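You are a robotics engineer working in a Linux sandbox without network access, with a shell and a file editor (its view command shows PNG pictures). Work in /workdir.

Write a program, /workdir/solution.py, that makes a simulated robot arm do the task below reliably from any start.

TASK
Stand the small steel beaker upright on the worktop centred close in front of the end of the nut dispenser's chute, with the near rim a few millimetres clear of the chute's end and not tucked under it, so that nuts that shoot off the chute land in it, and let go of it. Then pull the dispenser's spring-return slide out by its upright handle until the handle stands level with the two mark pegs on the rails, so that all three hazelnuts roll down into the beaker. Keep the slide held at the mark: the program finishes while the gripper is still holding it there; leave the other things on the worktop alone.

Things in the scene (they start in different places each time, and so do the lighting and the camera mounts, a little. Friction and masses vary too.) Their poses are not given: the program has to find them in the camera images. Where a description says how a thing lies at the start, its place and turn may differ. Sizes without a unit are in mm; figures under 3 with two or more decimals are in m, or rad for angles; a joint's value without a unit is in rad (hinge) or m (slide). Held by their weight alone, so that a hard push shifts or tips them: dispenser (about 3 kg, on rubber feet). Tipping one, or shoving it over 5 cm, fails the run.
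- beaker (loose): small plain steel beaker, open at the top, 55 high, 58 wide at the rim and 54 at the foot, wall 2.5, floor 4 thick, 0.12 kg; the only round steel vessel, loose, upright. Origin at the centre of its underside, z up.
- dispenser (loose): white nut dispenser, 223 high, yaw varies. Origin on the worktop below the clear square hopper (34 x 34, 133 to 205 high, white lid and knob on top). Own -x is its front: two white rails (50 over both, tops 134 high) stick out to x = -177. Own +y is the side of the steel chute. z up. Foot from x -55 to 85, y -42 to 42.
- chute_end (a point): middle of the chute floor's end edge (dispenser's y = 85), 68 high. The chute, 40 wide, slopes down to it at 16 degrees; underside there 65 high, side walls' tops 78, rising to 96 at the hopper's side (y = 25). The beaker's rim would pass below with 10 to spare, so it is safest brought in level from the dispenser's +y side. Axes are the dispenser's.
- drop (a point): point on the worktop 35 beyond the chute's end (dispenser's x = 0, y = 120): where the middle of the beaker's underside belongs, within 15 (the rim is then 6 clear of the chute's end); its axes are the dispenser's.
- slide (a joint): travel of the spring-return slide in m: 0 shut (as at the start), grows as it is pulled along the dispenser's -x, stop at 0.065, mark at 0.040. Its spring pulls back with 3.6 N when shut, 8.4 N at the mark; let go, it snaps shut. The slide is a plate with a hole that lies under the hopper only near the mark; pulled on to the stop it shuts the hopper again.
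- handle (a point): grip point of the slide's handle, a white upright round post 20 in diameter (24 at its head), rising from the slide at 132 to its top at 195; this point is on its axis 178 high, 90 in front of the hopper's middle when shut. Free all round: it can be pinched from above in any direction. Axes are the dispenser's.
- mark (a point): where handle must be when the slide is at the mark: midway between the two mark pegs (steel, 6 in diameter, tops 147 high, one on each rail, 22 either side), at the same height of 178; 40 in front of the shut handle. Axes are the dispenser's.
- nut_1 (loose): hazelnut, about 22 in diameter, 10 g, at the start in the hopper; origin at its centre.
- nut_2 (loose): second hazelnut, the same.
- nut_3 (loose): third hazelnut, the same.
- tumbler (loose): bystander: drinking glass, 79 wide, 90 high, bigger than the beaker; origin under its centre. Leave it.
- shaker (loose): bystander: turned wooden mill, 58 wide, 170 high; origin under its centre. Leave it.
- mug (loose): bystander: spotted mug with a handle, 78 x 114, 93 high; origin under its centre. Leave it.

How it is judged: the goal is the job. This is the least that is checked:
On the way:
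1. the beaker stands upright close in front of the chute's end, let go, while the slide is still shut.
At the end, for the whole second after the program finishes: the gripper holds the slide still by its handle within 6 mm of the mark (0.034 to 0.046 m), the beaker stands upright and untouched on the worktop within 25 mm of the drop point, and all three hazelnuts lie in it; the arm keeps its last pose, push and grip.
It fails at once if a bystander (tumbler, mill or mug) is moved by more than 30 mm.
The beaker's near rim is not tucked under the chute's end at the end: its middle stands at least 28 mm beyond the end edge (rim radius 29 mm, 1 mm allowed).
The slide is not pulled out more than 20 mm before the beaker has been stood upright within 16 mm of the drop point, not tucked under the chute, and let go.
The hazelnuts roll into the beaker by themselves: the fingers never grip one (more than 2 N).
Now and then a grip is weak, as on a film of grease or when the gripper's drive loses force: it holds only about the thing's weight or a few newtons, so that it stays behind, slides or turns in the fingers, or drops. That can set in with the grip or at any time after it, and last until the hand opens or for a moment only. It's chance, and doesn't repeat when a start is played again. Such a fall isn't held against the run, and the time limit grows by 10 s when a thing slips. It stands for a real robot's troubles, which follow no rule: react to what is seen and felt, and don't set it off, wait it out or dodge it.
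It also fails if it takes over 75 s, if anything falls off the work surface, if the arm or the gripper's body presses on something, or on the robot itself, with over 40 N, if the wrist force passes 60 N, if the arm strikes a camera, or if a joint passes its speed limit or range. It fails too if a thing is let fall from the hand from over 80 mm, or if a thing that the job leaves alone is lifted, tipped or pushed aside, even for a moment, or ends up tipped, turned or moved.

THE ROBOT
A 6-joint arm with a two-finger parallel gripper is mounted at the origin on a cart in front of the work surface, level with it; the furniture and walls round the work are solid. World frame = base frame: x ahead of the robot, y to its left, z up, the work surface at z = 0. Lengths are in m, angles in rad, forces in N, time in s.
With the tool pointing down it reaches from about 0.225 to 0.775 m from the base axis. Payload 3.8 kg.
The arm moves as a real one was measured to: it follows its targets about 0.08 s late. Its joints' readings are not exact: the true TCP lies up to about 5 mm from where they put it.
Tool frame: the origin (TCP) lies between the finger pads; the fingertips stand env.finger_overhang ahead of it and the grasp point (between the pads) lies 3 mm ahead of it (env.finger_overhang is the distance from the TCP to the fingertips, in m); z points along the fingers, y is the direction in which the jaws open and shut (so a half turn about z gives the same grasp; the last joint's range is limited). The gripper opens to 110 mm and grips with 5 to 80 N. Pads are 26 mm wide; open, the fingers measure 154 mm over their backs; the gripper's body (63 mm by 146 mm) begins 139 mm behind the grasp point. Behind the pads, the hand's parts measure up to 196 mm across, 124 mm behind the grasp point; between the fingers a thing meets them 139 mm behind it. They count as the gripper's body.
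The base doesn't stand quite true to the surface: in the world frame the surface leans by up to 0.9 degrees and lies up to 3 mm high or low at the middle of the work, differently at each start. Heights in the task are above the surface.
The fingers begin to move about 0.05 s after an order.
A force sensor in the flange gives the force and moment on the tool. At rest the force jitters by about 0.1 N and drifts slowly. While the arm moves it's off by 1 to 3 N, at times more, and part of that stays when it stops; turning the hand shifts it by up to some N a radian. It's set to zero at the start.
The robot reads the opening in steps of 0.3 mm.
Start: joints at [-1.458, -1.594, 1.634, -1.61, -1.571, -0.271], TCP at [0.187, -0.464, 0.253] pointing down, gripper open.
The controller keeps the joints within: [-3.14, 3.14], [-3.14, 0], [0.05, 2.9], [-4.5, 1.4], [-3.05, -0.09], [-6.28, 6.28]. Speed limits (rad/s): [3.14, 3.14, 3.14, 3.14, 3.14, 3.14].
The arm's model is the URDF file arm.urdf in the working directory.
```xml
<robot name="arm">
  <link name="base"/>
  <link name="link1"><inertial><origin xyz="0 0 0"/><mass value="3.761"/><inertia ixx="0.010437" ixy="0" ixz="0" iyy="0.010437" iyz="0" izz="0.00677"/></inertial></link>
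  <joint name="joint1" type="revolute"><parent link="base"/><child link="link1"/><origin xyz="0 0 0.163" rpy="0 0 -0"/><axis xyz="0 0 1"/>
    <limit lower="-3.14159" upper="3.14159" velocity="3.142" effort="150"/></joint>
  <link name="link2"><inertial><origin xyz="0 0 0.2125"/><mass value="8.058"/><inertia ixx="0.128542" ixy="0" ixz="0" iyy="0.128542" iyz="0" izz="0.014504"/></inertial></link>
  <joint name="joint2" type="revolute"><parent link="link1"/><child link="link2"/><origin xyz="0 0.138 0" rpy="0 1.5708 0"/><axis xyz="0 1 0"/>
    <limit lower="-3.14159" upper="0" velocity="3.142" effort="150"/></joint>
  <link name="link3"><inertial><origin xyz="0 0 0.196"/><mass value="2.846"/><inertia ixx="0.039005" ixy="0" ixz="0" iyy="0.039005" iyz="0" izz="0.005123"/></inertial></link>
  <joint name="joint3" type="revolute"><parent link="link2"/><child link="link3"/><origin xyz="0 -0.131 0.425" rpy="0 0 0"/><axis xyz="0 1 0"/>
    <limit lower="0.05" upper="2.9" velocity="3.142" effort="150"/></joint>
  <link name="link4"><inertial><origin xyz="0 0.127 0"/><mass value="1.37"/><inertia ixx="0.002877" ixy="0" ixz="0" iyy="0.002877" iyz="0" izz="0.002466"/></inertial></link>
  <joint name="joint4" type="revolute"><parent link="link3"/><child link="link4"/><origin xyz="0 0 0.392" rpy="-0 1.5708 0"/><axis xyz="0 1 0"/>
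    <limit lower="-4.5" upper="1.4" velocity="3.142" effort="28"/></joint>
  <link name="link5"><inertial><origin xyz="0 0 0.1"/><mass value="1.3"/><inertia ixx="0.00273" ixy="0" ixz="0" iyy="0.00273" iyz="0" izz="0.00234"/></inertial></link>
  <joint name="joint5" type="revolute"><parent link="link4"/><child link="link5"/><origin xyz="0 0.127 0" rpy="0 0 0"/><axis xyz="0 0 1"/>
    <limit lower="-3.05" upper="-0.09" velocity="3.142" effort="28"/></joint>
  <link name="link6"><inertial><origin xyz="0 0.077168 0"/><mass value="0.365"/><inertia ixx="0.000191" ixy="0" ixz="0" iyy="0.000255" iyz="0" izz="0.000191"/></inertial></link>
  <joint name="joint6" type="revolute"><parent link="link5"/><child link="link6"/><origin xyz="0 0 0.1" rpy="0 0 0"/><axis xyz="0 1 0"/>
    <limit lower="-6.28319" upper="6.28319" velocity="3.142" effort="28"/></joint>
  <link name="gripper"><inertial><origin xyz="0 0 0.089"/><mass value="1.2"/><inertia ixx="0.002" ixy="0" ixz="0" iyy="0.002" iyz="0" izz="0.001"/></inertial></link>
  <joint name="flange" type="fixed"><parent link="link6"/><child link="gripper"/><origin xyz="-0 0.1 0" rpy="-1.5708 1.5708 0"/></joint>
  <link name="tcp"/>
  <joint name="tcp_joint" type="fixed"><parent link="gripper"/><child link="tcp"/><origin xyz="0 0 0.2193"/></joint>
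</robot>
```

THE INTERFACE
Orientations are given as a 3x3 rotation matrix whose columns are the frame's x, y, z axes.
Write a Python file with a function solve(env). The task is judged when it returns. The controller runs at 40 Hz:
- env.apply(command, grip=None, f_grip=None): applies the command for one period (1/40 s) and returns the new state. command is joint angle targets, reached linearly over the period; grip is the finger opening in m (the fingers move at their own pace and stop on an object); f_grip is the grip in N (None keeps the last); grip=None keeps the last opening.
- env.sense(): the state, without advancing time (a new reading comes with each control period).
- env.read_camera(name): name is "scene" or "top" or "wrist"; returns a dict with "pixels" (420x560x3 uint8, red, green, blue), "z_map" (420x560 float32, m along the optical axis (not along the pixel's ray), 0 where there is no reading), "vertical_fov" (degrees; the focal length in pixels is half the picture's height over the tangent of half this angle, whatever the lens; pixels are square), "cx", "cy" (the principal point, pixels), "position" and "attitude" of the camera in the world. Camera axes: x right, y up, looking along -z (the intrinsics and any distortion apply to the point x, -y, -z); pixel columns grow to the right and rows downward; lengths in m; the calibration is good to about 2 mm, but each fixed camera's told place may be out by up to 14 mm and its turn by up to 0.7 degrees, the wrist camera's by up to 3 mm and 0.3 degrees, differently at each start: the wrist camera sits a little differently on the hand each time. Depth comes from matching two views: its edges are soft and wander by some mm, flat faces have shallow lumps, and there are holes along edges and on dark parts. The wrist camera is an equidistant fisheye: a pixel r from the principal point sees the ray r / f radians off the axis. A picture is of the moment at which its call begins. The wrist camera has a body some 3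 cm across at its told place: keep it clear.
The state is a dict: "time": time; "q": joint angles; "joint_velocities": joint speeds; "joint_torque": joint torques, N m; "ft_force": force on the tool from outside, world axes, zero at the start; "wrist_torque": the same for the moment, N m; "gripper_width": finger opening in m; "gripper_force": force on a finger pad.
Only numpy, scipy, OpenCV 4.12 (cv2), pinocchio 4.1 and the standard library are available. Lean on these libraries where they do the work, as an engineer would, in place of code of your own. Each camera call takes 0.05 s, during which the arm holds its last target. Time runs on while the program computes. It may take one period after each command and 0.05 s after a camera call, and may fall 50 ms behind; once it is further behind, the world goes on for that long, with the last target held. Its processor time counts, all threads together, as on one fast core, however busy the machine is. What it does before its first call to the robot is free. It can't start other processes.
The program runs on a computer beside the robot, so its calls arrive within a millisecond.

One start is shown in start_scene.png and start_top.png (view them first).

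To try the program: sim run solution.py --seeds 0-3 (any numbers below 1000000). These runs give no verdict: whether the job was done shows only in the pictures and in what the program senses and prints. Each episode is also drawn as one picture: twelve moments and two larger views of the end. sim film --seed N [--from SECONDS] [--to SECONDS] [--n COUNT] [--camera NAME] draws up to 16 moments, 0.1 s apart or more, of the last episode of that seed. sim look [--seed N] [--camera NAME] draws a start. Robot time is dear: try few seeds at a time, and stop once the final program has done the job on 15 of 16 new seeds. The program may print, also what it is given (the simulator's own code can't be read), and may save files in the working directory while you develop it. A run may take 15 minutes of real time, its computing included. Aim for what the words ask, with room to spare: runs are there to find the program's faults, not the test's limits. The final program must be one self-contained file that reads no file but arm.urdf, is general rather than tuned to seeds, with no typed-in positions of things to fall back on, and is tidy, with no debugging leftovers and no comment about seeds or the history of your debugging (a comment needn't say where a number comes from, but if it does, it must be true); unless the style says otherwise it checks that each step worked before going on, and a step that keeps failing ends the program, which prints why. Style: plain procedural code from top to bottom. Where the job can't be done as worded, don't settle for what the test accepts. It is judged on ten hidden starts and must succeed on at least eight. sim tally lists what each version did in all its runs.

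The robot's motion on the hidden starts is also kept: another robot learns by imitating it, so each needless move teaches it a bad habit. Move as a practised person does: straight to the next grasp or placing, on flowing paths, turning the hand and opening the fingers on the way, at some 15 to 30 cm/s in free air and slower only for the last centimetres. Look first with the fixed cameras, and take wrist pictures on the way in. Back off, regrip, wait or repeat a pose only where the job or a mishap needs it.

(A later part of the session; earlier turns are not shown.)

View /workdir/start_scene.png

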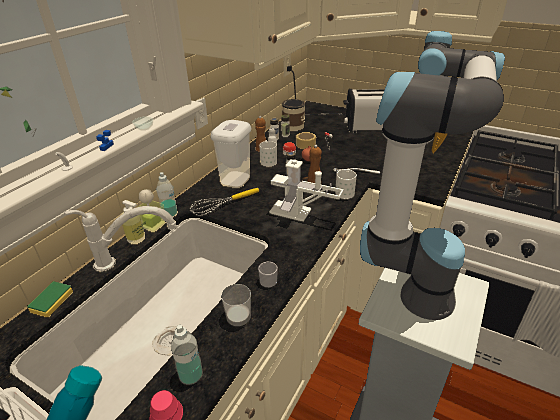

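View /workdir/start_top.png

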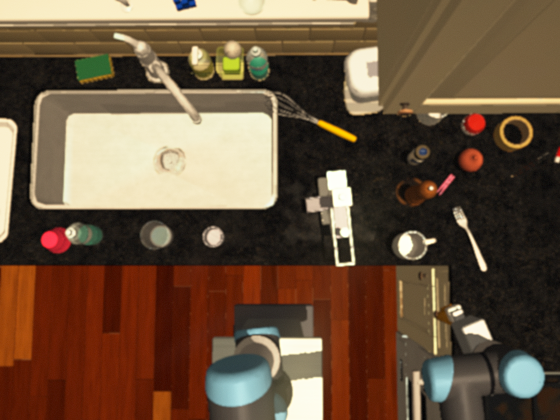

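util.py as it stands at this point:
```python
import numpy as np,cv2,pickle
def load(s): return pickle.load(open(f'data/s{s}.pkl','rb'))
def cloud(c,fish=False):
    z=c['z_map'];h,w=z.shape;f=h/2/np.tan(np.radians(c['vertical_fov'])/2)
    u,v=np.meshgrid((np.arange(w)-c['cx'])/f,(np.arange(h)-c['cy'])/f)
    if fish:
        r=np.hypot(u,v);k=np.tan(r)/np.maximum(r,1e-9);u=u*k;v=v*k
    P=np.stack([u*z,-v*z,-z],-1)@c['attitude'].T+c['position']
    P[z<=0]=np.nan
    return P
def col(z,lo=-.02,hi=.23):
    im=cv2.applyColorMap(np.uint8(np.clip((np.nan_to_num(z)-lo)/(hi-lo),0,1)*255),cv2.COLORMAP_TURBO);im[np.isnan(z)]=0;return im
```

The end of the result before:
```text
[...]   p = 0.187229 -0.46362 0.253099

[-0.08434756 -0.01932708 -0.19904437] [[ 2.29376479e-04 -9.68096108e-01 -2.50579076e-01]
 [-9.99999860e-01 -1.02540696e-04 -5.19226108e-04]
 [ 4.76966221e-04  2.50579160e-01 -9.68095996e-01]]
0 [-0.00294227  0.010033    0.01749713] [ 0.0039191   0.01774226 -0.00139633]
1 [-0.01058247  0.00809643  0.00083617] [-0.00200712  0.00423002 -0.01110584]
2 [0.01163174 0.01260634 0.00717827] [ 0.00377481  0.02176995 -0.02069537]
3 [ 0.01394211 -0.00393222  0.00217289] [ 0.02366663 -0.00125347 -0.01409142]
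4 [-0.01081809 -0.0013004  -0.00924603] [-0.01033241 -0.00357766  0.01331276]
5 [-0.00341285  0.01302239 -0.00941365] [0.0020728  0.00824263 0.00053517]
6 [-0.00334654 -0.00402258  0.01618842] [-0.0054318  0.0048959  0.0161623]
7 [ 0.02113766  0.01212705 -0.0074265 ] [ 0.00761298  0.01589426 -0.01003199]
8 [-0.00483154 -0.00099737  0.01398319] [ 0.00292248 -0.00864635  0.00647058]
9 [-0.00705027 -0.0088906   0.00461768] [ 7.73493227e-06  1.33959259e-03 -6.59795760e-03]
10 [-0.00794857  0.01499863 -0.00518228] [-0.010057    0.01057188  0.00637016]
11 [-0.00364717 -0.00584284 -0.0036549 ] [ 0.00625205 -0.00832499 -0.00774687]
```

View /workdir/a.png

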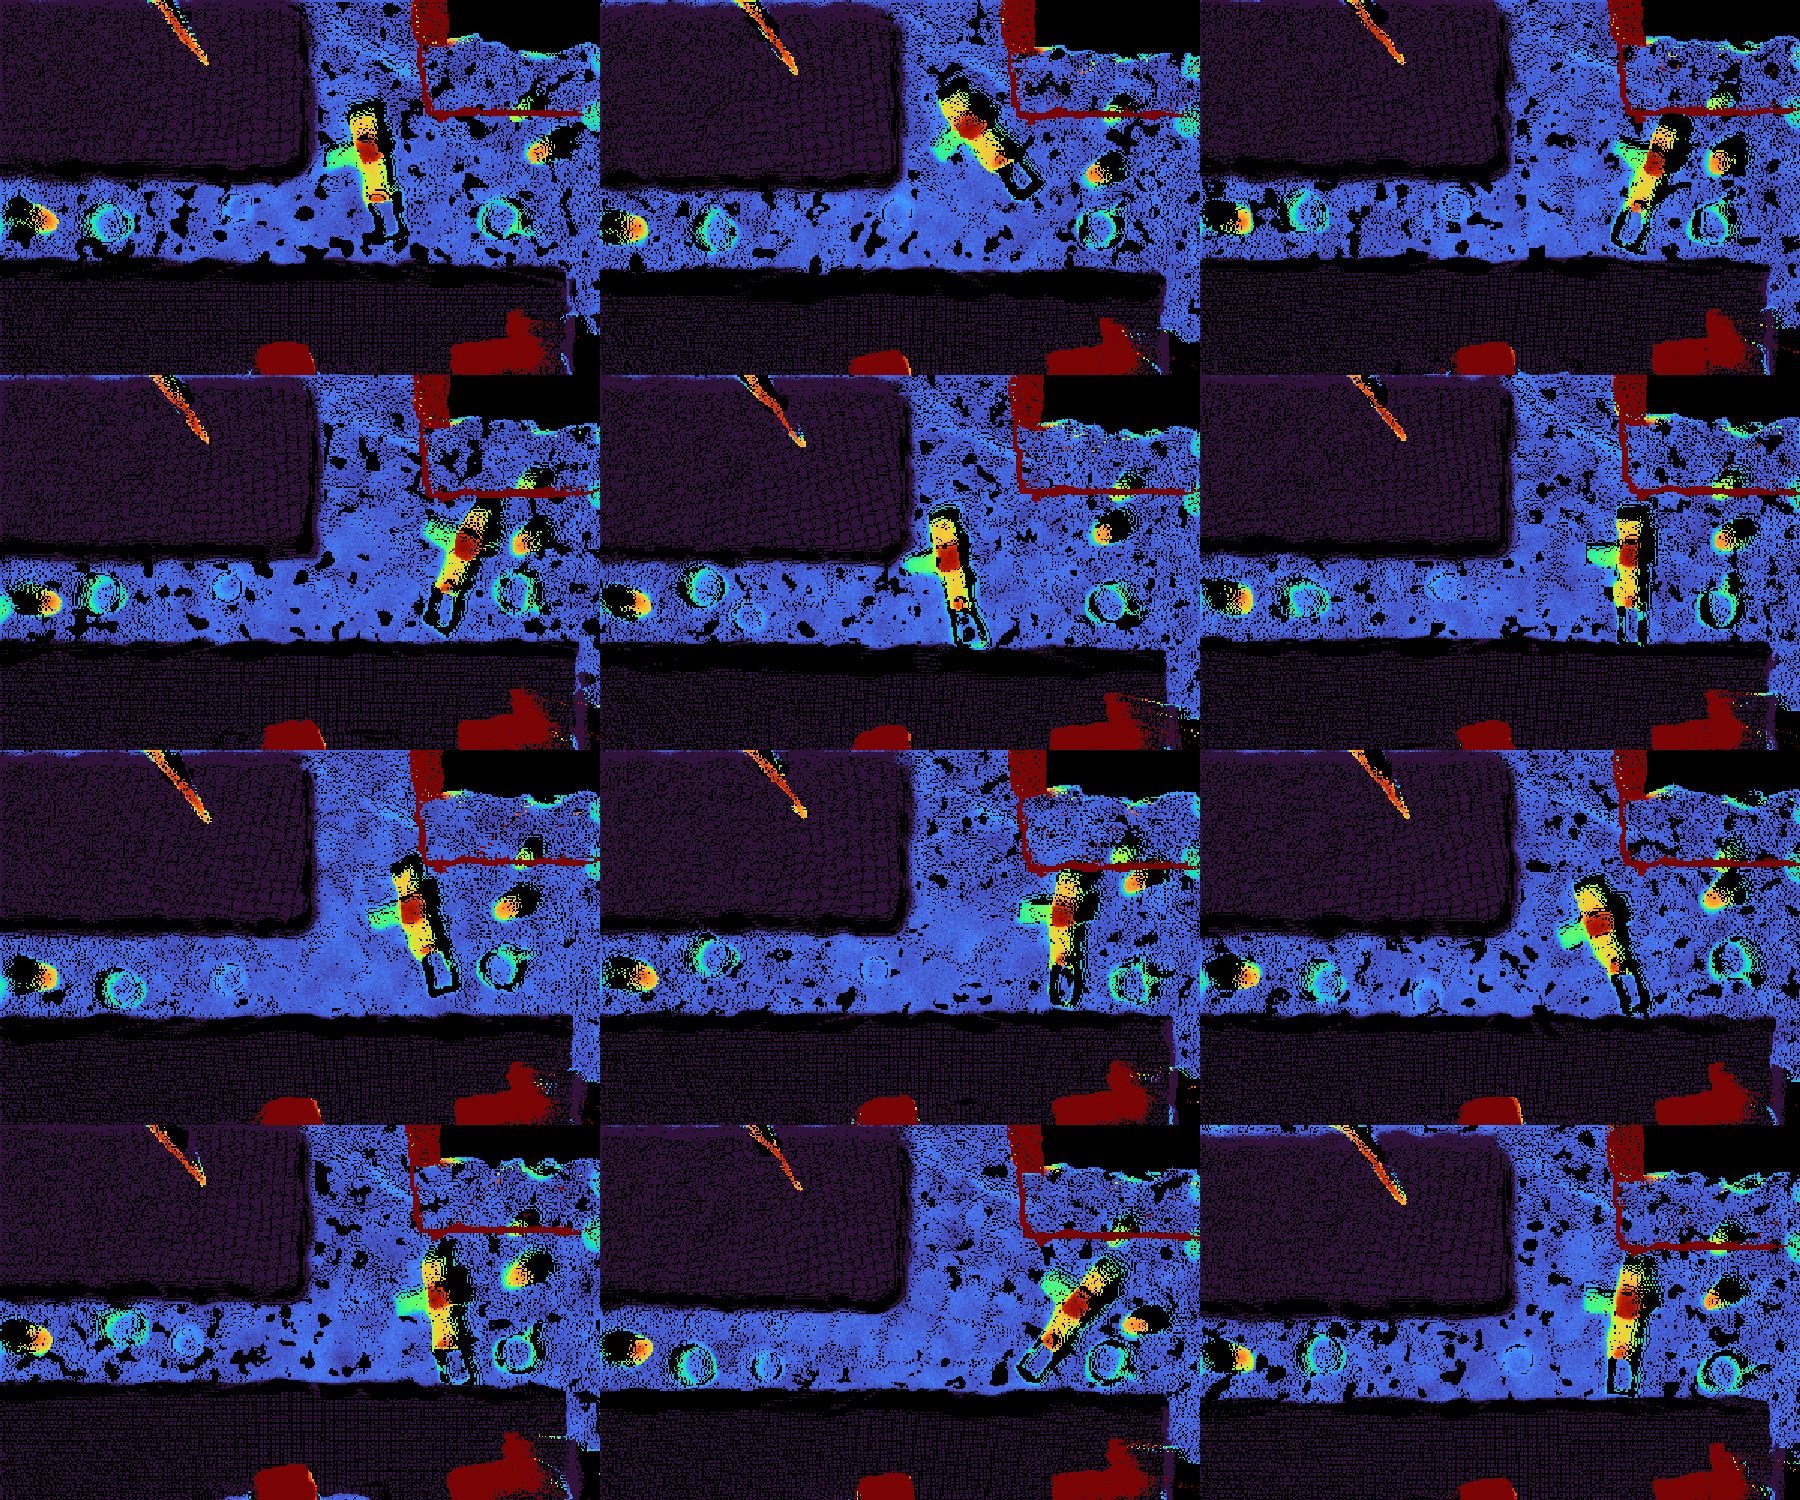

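```bash
cd /workdir; cat > core.py <<'E'
import cv2
import numpy as np
import pinocchio as pin
from scipy import ndimage
from scipy.interpolate import BSpline
DT=1/40
MODEL = pin.buildModelFromUrdf("arm.urdf"); DATA=MODEL.createData(); TCP=MODEL.getFrameId("tcp")
def wrap(a): return (a+np.pi)%(2*np.pi)-np.pi
def hand_pose(q):
    pin.framesForwardKinematics(MODEL,DATA,q);T=DATA.oMf[TCP]
    return np.r_[T.translation,np.arctan2(-T.rotation[1,0],-T.rotation[0,0])]
def joints_for(pose,q):
    c,s=np.cos(pose[3]),np.sin(pose[3])
    goal=pin.SE3(np.array([[-c,-s,0],[-s,c,0],[0,0,-1.]]),np.array(pose[:3]))
    for _ in range(20):
        pin.framesForwardKinematics(MODEL,DATA,q)
        err=pin.log(DATA.oMf[TCP].actInv(goal)).vector
        if np.linalg.norm(err)<1e-6: return q
        q=q+np.linalg.solve(pin.computeFrameJacobian(MODEL,DATA,q,TCP),err)
    raise RuntimeError('ik')
def take(env,name):
    return prep(env.read_camera(name),name)
def prep(cam,name):
    cam=dict(cam);cam['fisheye']=name=='wrist'
    cam['f']=cam['z_map'].shape[0]/2/np.tan(np.radians(cam['vertical_fov'])/2)
    return cam
def project(cam,pts):
    p=(pts-cam['position'])@cam['attitude']
    x,y,z=p[...,0],-p[...,1],-p[...,2]
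    if cam['fisheye']:
        r=np.hypot(x,y)+1e-9;k=np.arctan2(r,z)/r
    else: k=1/z
    return np.stack([cam['cx']+cam['f']*k*x,cam['cy']+cam['f']*k*y],-1)
def cloud(cam,step=1):
    z=cam['z_map'][::step,::step];h,w=cam['z_map'].shape
    u,v=np.meshgrid((np.arange(0,w,step)-cam['cx'])/cam['f'],(np.arange(0,h,step)-cam['cy'])/cam['f'])
    if cam['fisheye']:
        r=np.hypot(u,v)+1e-9;k=np.tan(r)/r;u,v=u*k,v*k
    z=np.where(z>0,z,np.nan)
    return np.stack([u*z,-v*z,-z],-1)@cam['attitude'].T+cam['position']
def sample(img,px):
    h,w=img.shape[:2]
    i=np.rint(px).astype(int)
    return img[i[...,1].clip(0,h-1),i[...,0].clip(0,w-1)]
def fit_plane(P):
    p=P.reshape(-1,3);r=np.hypot(p[:,0],p[:,1]);p=p[(r>.25)&(r<.85)&(abs(p[:,2])<.05)]
    A=np.c_[p[:,:2],np.ones(len(p))];c=np.array([0,0,np.median(p[:,2])])
    for tol in(.02,.012,.008,.006):
        k=abs(A@c-p[:,2])<tol;c=np.linalg.lstsq(A[k],p[k,2],rcond=None)[0]
    return c
def level(plane,xy): return xy[...,0]*plane[0]+xy[...,1]*plane[1]+plane[2]
def patch(xs,ys,z): return [(x,y,z) for x in xs for y in ys]
TOPS=1e-3*np.array(patch((-12,0,12),(-12,0,12),211)+patch((-70,-55,-40,40,55,70),(-15,0,15),133)+patch((-10,0,10),(45,),80)+patch((-10,0,10),(60,),76)+patch((-10,0,10),(75,),71)+patch((-90,),(0,),195))
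def place(poses,pts,plane):
    poses=np.asarray(poses)[...,None,:]
    c,s=np.cos(poses[...,2]),np.sin(poses[...,2])
    xy=np.stack([poses[...,0]+c*pts[:,0]-s*pts[:,1],poses[...,1]+s*pts[:,0]+c*pts[:,1]],-1)
    return np.concatenate([xy,(level(plane,xy)+pts[:,2])[...,None]],-1)
def grid(*ax): return np.stack(np.meshgrid(*ax,indexing='ij'),-1).reshape(-1,len(ax))
def match(cam,H,plane,poses):
    e=abs(sample(H,project(cam,place(poses,TOPS,plane)))-TOPS[:,2])
    cost=np.where(np.isnan(e),.02,np.minimum(e,.03)).mean(-1)
    return poses[cost.argmin()],cost.min()
def find_dispenser(cam,P,H,plane):
    lid=P[(abs(H-.212)<.02)&(np.hypot(P[...,0],P[...,1])<.8)][:,:2]
    cells,n=np.unique(np.rint(lid/.012),axis=0,return_counts=True)
    cells=cells[n>=6]*.012
    yaws=np.radians(np.arange(-180,180,10))
    pose,cost=match(cam,H,plane,np.c_[np.repeat(cells,len(yaws),0),np.tile(yaws,len(cells))])
    st=np.arange(-.012,.0121,.003)
    return match(cam,H,plane,pose+grid(st,st,np.radians(np.arange(-10,11,2))))
def ring(r,z,n=24):
    a=np.arange(n)*2*np.pi/n
    return np.c_[r*np.cos(a),r*np.sin(a),np.full(n,z)]
def find_beaker(cam,P,H,plane):
    gray=cam['pixels'].min(2).astype(np.float32)
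    low=(H>-.01)&(H<.06)&(np.hypot(P[...,0],P[...,1])<.8)
    dark=np.median(gray[low])
    cand=P[low&(cv2.blur(gray,(9,9))>dark+40)][:,:2]
    cand=np.unique(np.rint(cand/.004),axis=0)*.004
    poses=np.c_[cand,np.zeros(len(cand))]
    at=lambda img,pts: sample(img,project(cam,place(poses,pts,plane)))
    inner=np.percentile(at(gray,np.r_[ring(.025,.05),ring(.012,.05,8)]),15,axis=1)
    outer=np.percentile(at(gray,ring(.036,.045)),70,axis=1)
    around=at(H,ring(.045,0))
    flat=(abs(around)<.015).sum(1)/np.maximum(np.isfinite(around).sum(1),1)
    score=(inner-outer)/(inner+outer+10)*(flat>.4)
    b=score.argmax()
    other=score[np.linalg.norm(cand-cand[b],axis=1)>.03].max()
    return cand[b],score[b],other
def route(points,speed=.27,v_end=.05,slow=.025):
    pts=np.array(points,float);k=min(3,len(pts)-1)
    knots=np.r_[np.zeros(k),np.linspace(0,1,len(pts)-k+1),np.ones(k)]
    p=BSpline(knots,pts,k)(np.linspace(0,1,400))
    ds=np.linalg.norm(np.diff(p,axis=0)*[1,1,1,.08],axis=1);s=np.r_[0,np.cumsum(ds)]
    v=np.minimum(speed,np.sqrt(v_end**2+2*.5*np.maximum(s[-1]-s-slow,0)))
    v=np.minimum(v,np.sqrt(2*.6*np.minimum(s,s[-1]-s)))
    t=np.r_[0,np.cumsum(2*ds/(v[1:]+v[:-1]))]
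    at=np.interp(np.arange(-3,t[-1]/DT+4)*DT,t,s)
    at=ndimage.uniform_filter1d(at,5,mode='nearest')[2:]
    return np.stack([np.interp(at,s,c) for c in p.T],-1)
E
cat > t2.py <<'E'
from core import *
from util import load
import time
for s in range(12):
    d=load(s);t=time.time();cam=prep(d['top'],'top');P=cloud(cam);pl=fit_plane(P[::4,::4]);H=P[...,2]-level(pl,P);t1=time.time()
    a=find_dispenser(cam,P,H,pl);t2=time.time();b=find_beaker(cam,P,H,pl)
    print(s,a[0].round(3),round(a[1],4),b[0],np.round(b[1:],2),np.round([t1-t,t2-t1,time.time()-t2],3))
E
python t2.py
cat core.py > ex.py; cat >> ex.py <<'E'
import pickle
def solve(env):
    cam=take(env,'top');P=cloud(cam);pl=fit_plane(P[::4,::4]);H=P[...,2]-level(pl,P)
    D=find_dispenser(cam,P,H,pl)[0];B=find_beaker(cam,P,H,pl)[0]
    st=env.sense();q=st['q'];p=hand_pose(q);Y=D[2]+np.pi/2
    log=[];pics=[]
    def go(path,shots=(),grip=None):
        nonlocal q,p
        for i,x in enumerate(path):
            q=joints_for(x,q);s=env.apply(q,grip);log.append((s['time'],*x,*hand_pose(s['q']),*s['ft_force']))
            if i in shots or i==len(path)-1: pics.append(take(env,'wrist'))
        p=path[-1]
    at=lambda x,y,z: np.r_[place(D,np.array([[x,y,0]]),np.zeros(3))[0,:2],z]
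    path=route([p,np.r_[at(-.07,-.08,.29),(p[3]*2+Y)/3],np.r_[at(-.07,.08,.29),(p[3]+2*Y)/3],np.r_[B,.22,Y],np.r_[B,.11,Y]])
    n=len(path);go(path,[int(n*f) for f in(.3,.45,.7)],.085)
    go(route([p,np.r_[at(0,.14,.13),Y]]))
    go(route([p,np.r_[at(0,.14,.26),Y],np.r_[at(-.09,.05,.26),Y]]))
    go(route([p,np.r_[at(-.09,0,.245),Y]]),grip=.05)
    pickle.dump(dict(pics=pics,log=np.array(log),D=D,B=B,top=cam),open(f'data/e{int(D[0]*1000)}.pkl','wb'));print(D,B)
E
sim run ex.py --seeds 0,10
```

```text
0 [ 0.591 -0.135  0.175] 0.007 [0.484 0.12 ] [0.63 0.34] [0.014 0.008 0.033]
1 [ 0.642 -0.141  0.628] 0.0058 [0.472 0.004] [0.62 0.33] [0.007 0.007 0.029]
2 [ 0.573 -0.306 -0.349] 0.0077 [0.488 0.084] [0.6  0.42] [0.005 0.007 0.032]
3 [ 0.558 -0.327 -0.384] 0.0075 [0.476 0.14 ] [0.57 0.34] [0.007 0.007 0.029]
4 [ 0.534 -0.096  0.209] 0.0053 [0.416 0.3  ] [0.58 0.46] [0.007 0.007 0.032]
5 [ 0.534 -0.255  0.   ] 0.0067 [0.476 0.104] [0.64 0.4 ] [0.007 0.008 0.032]
6 [ 0.582 -0.225  0.314] 0.0056 [0.444 0.136] [0.52 0.37] [0.008 0.009 0.04 ]
7 [ 0.567 -0.324 -0.07 ] 0.0054 [0.46  0.048] [0.63 0.44] [0.008 0.007 0.035]
8 [ 0.549 -0.195  0.384] 0.0055 [0.412 0.144] [0.65 0.42] [0.008 0.007 0.034]
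9 [ 0.552 -0.27   0.175] 0.0057 [0.468 0.22 ] [0.58 0.39] [0.007 0.007 0.035]
10 [ 0.543 -0.354 -0.628] 0.0063 [0.416 0.264] [0.51 0.26] [0.007 0.007 0.033]
11 [ 0.534 -0.249 -0.105] 0.0065 [ 0.428 -0.036] [0.61 0.35] [0.007 0.007 0.031]
seed 0: ran (10.22 s)
  peaks (forces smoothed over 0.04 s; joint_speed as a share of its limit): {'wrist_N': 3.54, 'joint_speed': 0.31}
  printed:
    [ 0.594      -0.135       0.17453293] [0.484 0.12 ]
seed 10: ran (12.1 s)
  peaks (forces smoothed over 0.04 s; joint_speed as a share of its limit): {'wrist_N': 3.68, 'joint_speed': 0.18}
  printed:
    [ 0.537      -0.351      -0.66322512] [0.416 0.264]
seed 0 drawn, picture: /workdir/pics/film_16_0.png
seed 10 drawn, picture: /workdir/pics/film_16_10.png
2 run
```

```bash
cd /workdir; python - <<'E'
import glob
from util import *
for f in glob.glob('data/e*.pkl'):
    d=pickle.load(open(f,'rb'));ims=[c['pixels'][:,:,::-1] for c in d['pics']]
    ims+=[col(cloud(d['pics'][i],1)[...,2]) for i in (1,3)]
    cv2.imwrite(f[5:-4]+'.png',np.vstack([np.hstack(ims[i:i+3]) for i in(0,3,6)]));print(f)
L=d['log'];np.set_printoptions(precision=3,suppress=True,linewidth=150)
v=np.linalg.norm(np.diff(L[:,5:8],axis=0),axis=1)/np.diff(L[:,0]);print(np.c_[L[1:,0],v,L[1:,9:]][25:75])
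E
```

View /workdir/pics/film_16_0.png

```text
data/e594.pkl
data/e537.pkl
[[ 0.725  0.263  0.82  -0.444 -0.582]
 [ 0.75   0.264  1.36  -0.613 -0.162]
 [ 0.775  0.264 -0.385 -0.119 -2.021]
 [ 0.8    0.263 -1.694 -1.046 -1.272]
 [ 0.825  0.264 -0.823 -0.966 -1.346]
 [ 0.85   0.264  0.654 -0.291 -1.133]
 [ 0.875  0.263 -0.42  -1.258  0.053]
 [ 0.9    0.263 -0.507 -0.047 -0.348]
 [ 0.925  0.263 -0.709 -0.611  0.201]
 [ 0.95   0.263  0.391 -1.633 -1.561]
 [ 0.975  0.263  0.256 -0.845 -1.573]
 [ 1.     0.263  0.55  -2.117 -0.662]
 [ 1.025  0.262  0.448 -1.634 -1.236]
 [ 1.05   0.262  0.763 -2.038 -0.255]
 [ 1.075  0.262 -1.294 -2.657 -0.062]
 [ 1.1    0.262  1.056 -1.668 -0.849]
 [ 1.125  0.262 -0.351 -2.358 -0.085]
 [ 1.15   0.262 -0.079 -2.842  1.559]
 [ 1.175  0.262 -0.654 -2.89   1.778]
 [ 1.2    0.261  0.392 -0.808 -0.528]
 [ 1.225  0.262 -0.185 -2.256 -1.242]
 [ 1.25   0.261  0.967 -1.437 -0.924]
 [ 1.275  0.261  1.286 -2.846 -0.565]
 [ 1.3    0.261  2.253 -2.128  1.086]
 [ 1.325  0.261  0.175 -2.793  0.937]
 [ 1.35   0.261  0.415 -2.274  0.038]
 [ 1.375  0.26  -0.47  -2.644  1.175]
 [ 1.4    0.261 -0.664 -2.994  0.092]
 [ 1.425  0.26  -0.463 -4.669  1.487]
 [ 1.5    0.204  1.734 -0.966  0.474]
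 [ 1.525  0.118 -1.189 -5.574 -0.364]
 [ 1.55   0.158 -1.561 -5.18  -1.409]
 [ 1.575  0.202 -1.171 -4.903 -0.762]
 [ 1.6    0.23  -0.271 -4.642 -0.401]
 [ 1.625  0.246  0.263 -3.756  0.17 ]
 [ 1.65   0.255  0.257 -2.276 -0.404]
 [ 1.675  0.259  0.525 -2.752 -0.227]
 [ 1.7    0.261  1.949 -3.692  1.728]
 [ 1.725  0.261  0.078 -3.38   0.364]
 [ 1.75   0.262  0.446 -2.385  1.268]
 [ 1.775  0.262  0.313 -3.585  1.53 ]
 [ 1.8    0.262  1.587 -2.821  1.454]
 [ 1.825  0.262  1.917 -2.571 -0.622]
 [ 1.85   0.262  1.126 -3.503  0.172]
 [ 1.875  0.263  1.011 -2.368  0.885]
 [ 1.9    0.263  1.527 -1.036 -1.191]
 [ 1.925  0.263  0.471 -2.756 -1.076]
 [ 1.95   0.264  0.362 -2.11  -0.115]
 [ 1.975  0.264  0.266 -1.007  0.302]
 [ 2.     0.264  0.579 -2.929 -1.32 ]]
```

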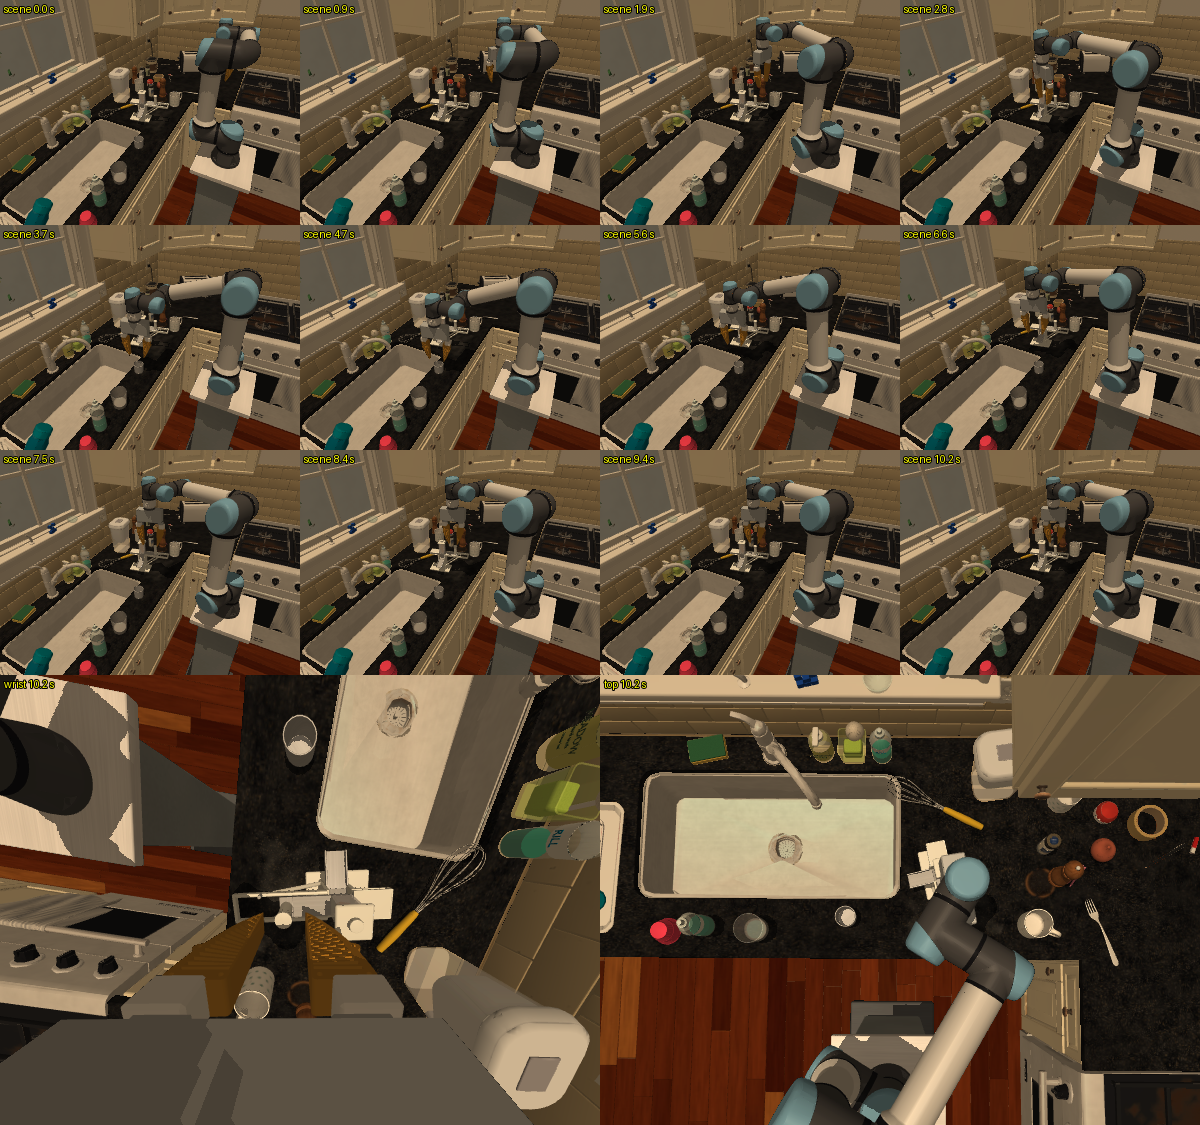

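View /workdir/e594.png

View /workdir/e537.png

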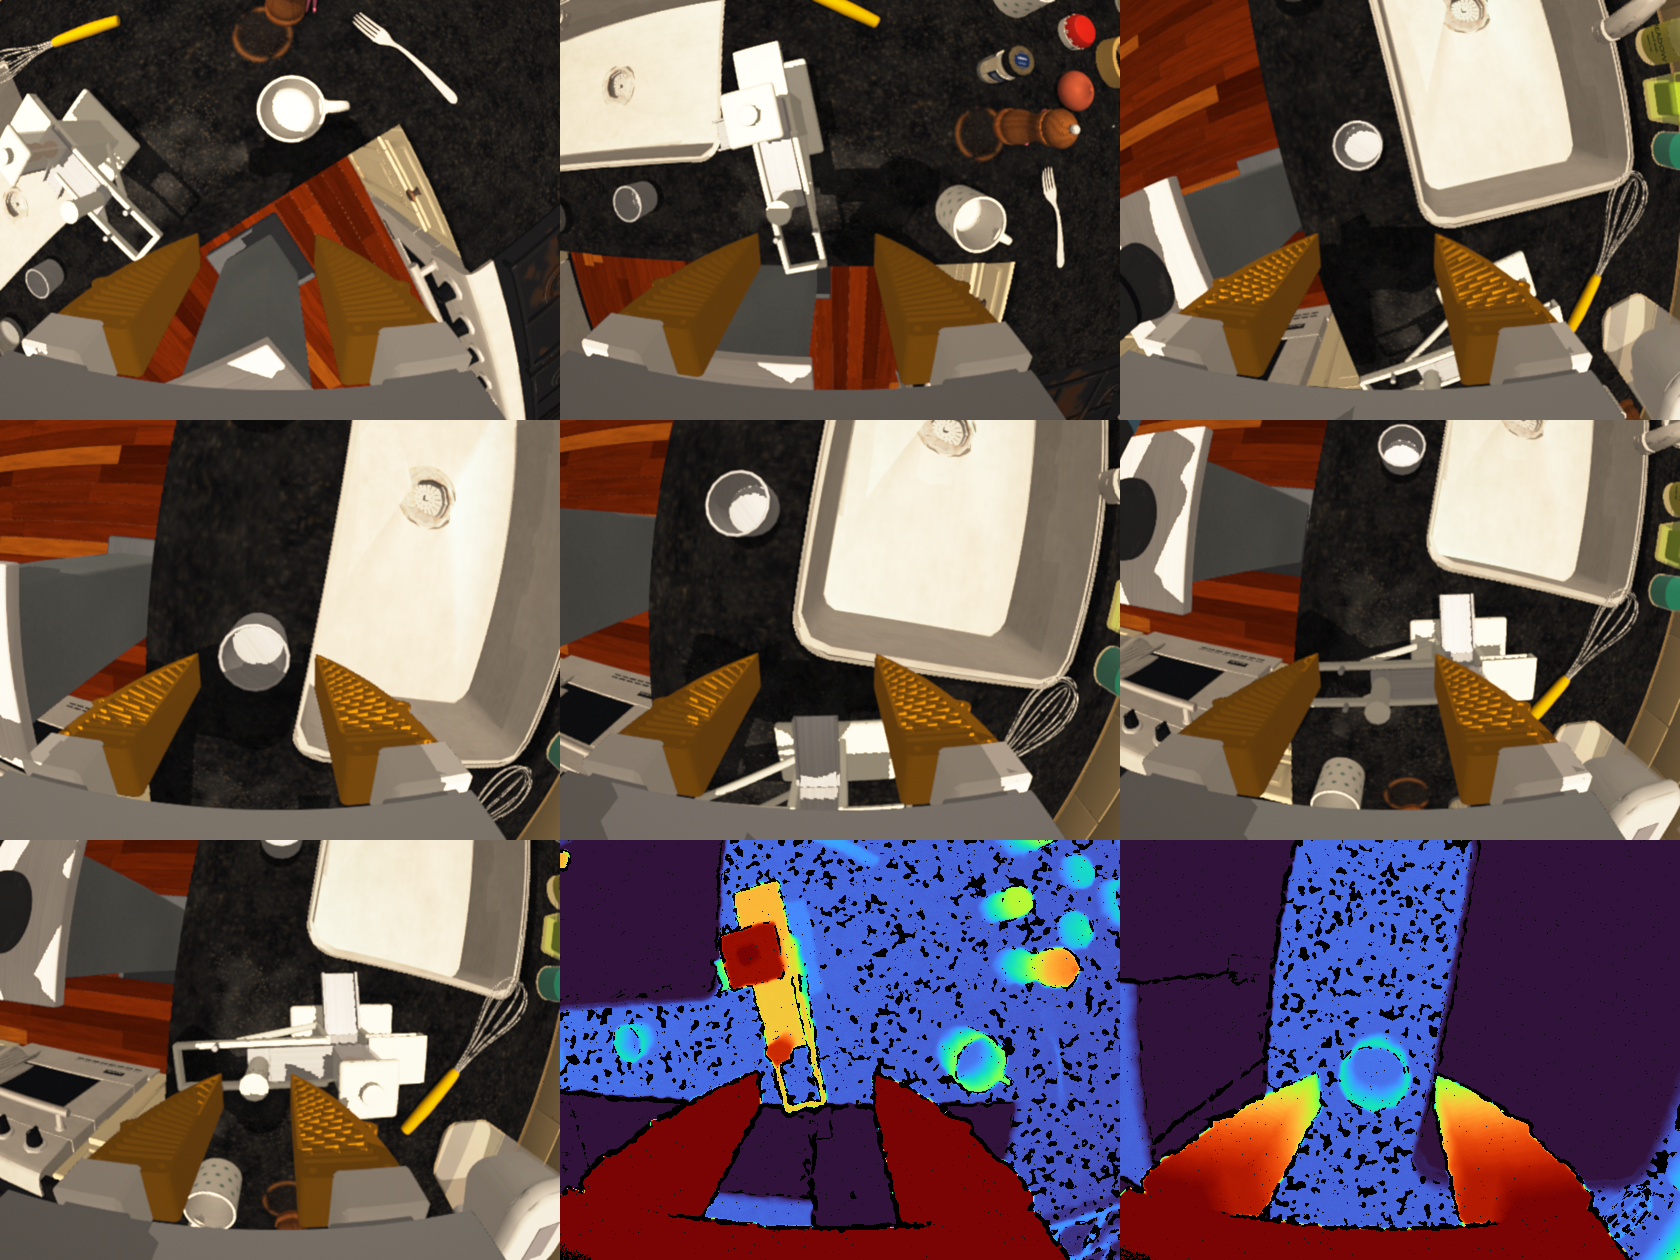

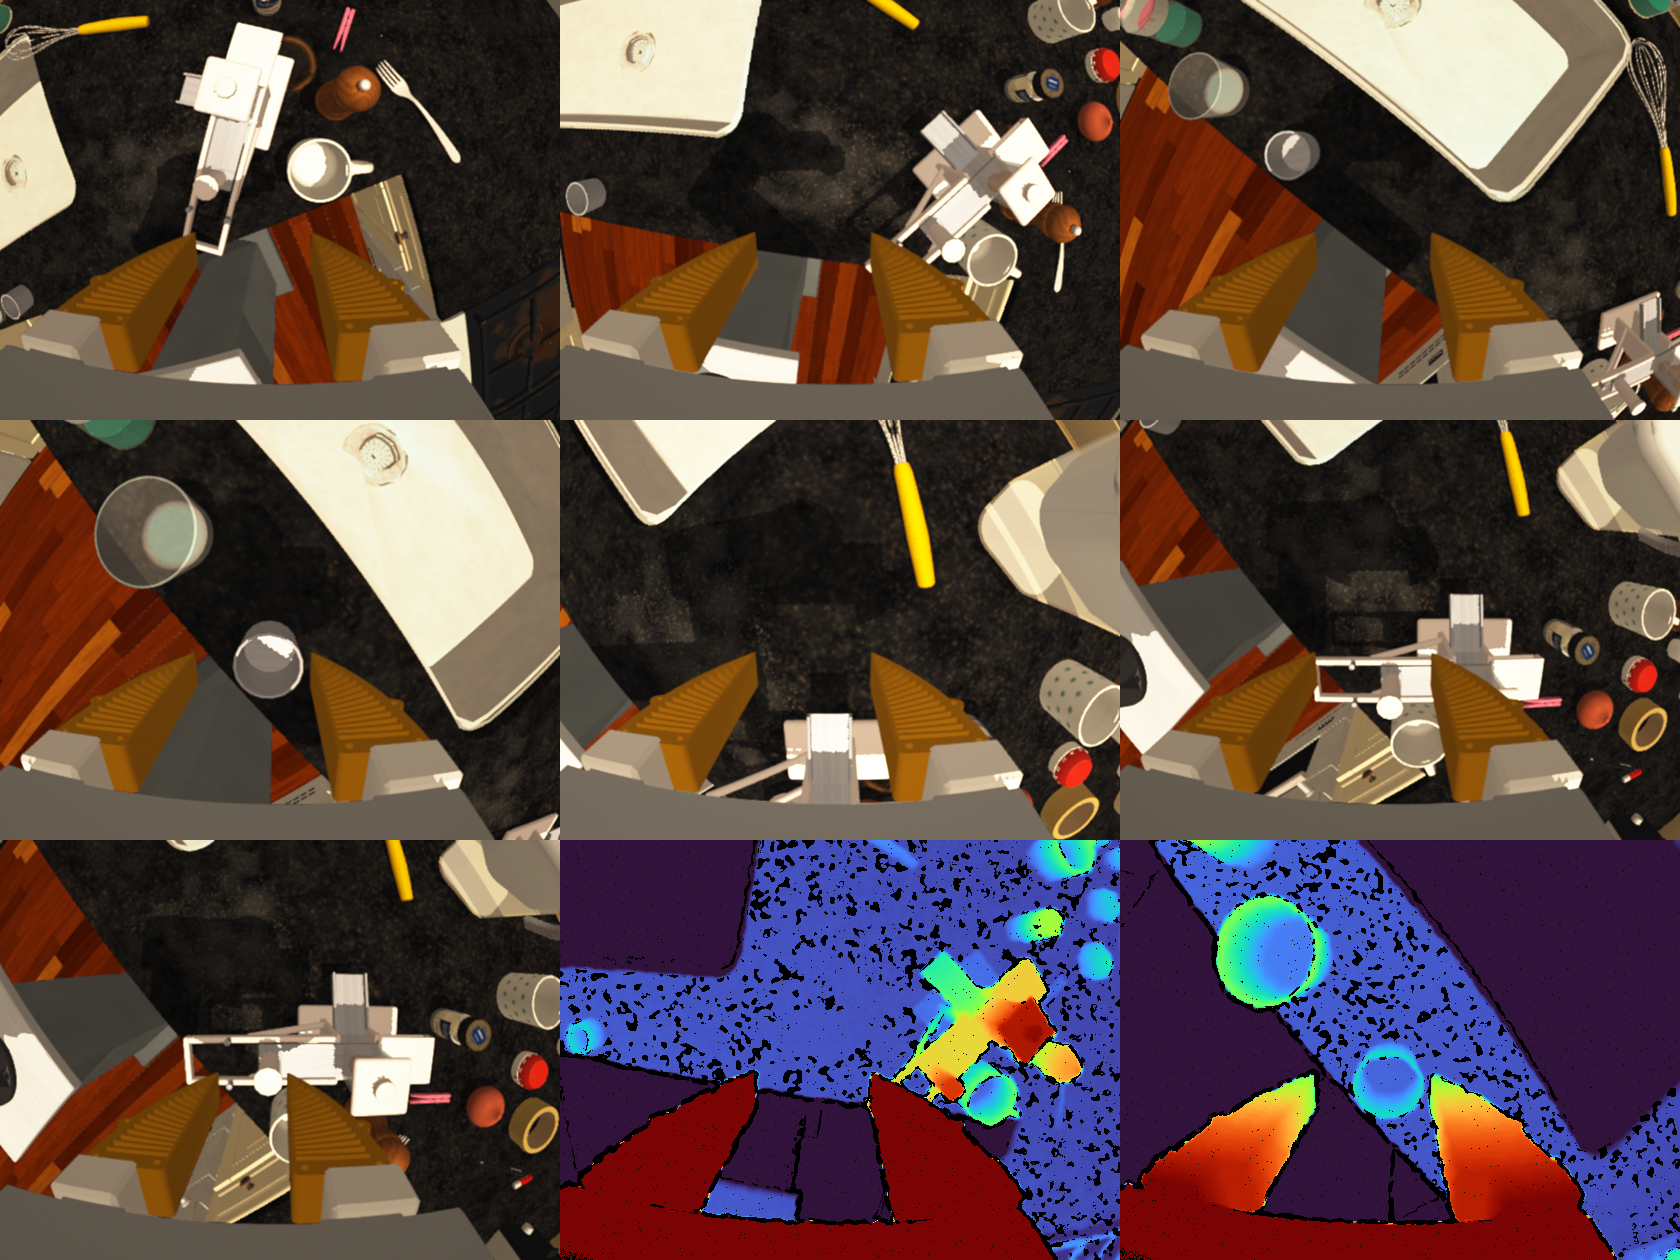

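```bash
cd /workdir; cat > t3.py <<'E'
from core import *
import pickle
from util import col
ims=[]
for f,ks in(('594',(1,4,6)),('537',(0,4,6))):
    d=pickle.load(open(f'data/e{f}.pkl','rb'));D=d['D']
    for k in ks:
        cam=d['pics'][k];P=cloud(cam);pl=fit_plane(P[::3,::3]);H=P[...,2]-level(pl,P)
        st=np.arange(-.03,.031,.003)
        if k!=4: 
            pose,c=match(cam,H,pl,D+grid(st,st,np.radians([-3,0,3])))
        print(f,k,pl.round(4),pose,c)
        # top view of points in dispenser frame
        c_,s_=np.cos(pose[2]),np.sin(pose[2]);X=(P[...,0]-pose[0])*c_+(P[...,1]-pose[1])*s_;Y=-(P[...,0]-pose[0])*s_+(P[...,1]-pose[1])*c_
        for nm,m in dict(lid=(abs(X)<.03)&(abs(Y)<.03)&(H>.2)&(H<.215),back=(X>.03)&(X<.12)&(abs(Y)<.04)&(H>.125)&(H<.145),slide=(X<-.035)&(X>-.07)&(abs(Y)<.015)&(H>.12)&(H<.145),handle=(abs(X+.09)<.02)&(abs(Y)<.02)&(H>.19)&(H<.205),chute=(abs(X)<.04)&(Y>.05)&(Y<.11)&(H>.06)&(H<.1)).items():
            if m.sum()>10: print('   ',nm,np.percentile(X[m],[1,99]).round(4),np.percentile(Y[m],[1,99]).round(4),np.median(H[m]).round(4))
        u,v=project(cam,place(pose,np.array([[-.04,.02,.13]]),pl))[0].astype(int);u=np.clip(u,140,420);v=np.clip(v,130,290)
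        ims.append(cv2.resize(cam['pixels'][v-130:v+130,u-140:u+140,::-1],None,fx=2.4,fy=2.4,interpolation=cv2.INTER_CUBIC))
cv2.imwrite('a.png',np.vstack([np.hstack(ims[:3]),np.hstack(ims[3:])]))
E
python t3.py
```

View /workdir/a.png

```text
594 1 [0.0045 0.0106 0.0096] [ 0.591      -0.135       0.17453293] 0.0072911843258852485
    lid [-0.0252  0.0198] [-0.0275  0.0185] 0.2109
    back [0.0318 0.0777] [-0.0254  0.0228] 0.1368
    slide [-0.0695 -0.0353] [-0.0147  0.0146] 0.1305
    handle [-0.0998 -0.0824] [-0.0185  0.0007] 0.1925
    chute [-0.0249  0.0138] [0.0597 0.0822] 0.0697
594 4 [0.0021 0.0069 0.0088] [ 0.591      -0.135       0.17453293] 0.0072911843258852485
    back [0.0306 0.0688] [0.0294 0.0398] 0.1311
    chute [-0.0207  0.0183] [0.0503 0.0816] 0.0725
594 6 [0.004  0.0061 0.0085] [ 0.591     -0.132      0.2268928] 0.0038537753591439696
    lid [-0.0236  0.0211] [-0.028   0.0162] 0.2108
    back [0.031  0.0802] [-0.0314  0.0173] 0.1364
    slide [-0.0695 -0.0355] [-0.0145  0.0147] 0.1309
    handle [-0.1001 -0.0816] [-0.0149  0.0052] 0.1927
    chute [-0.0201  0.0198] [0.0502 0.0771] 0.072
537 0 [0.0004 0.0037 0.003 ] [ 0.552      -0.357      -0.66322512] 0.006345724666628643
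    lid [-0.0295  0.0158] [-0.0283  0.0179] 0.2128
    back [0.0306 0.0711] [-0.0286  0.0179] 0.1376
    slide [-0.0697 -0.0353] [-0.0147  0.0146] 0.1321
    handle [-0.1055 -0.0872] [-0.0155  0.003 ] 0.1944
    chute [-0.0263  0.0121] [0.0542 0.0809] 0.0711
537 4 [-0.0071  0.0046  0.0065] [ 0.552      -0.357      -0.66322512] 0.006345724666628643
    chute [-0.0274  0.0181] [0.0503 0.076 ] 0.0723
537 6 [-0.0074  0.0034  0.0066] [ 0.549      -0.36       -0.61086524] 0.0038025131489267177
    lid [-0.0295  0.0163] [-0.0278  0.0195] 0.2127
    back [0.0304 0.0752] [-0.0319  0.0184] 0.1378
    slide [-0.0697 -0.0351] [-0.0146  0.0145] 0.132
    handle [-0.1058 -0.0868] [-0.0102  0.0114] 0.1943
    chute [-0.0238  0.0155] [0.0503 0.0796] 0.0734
```

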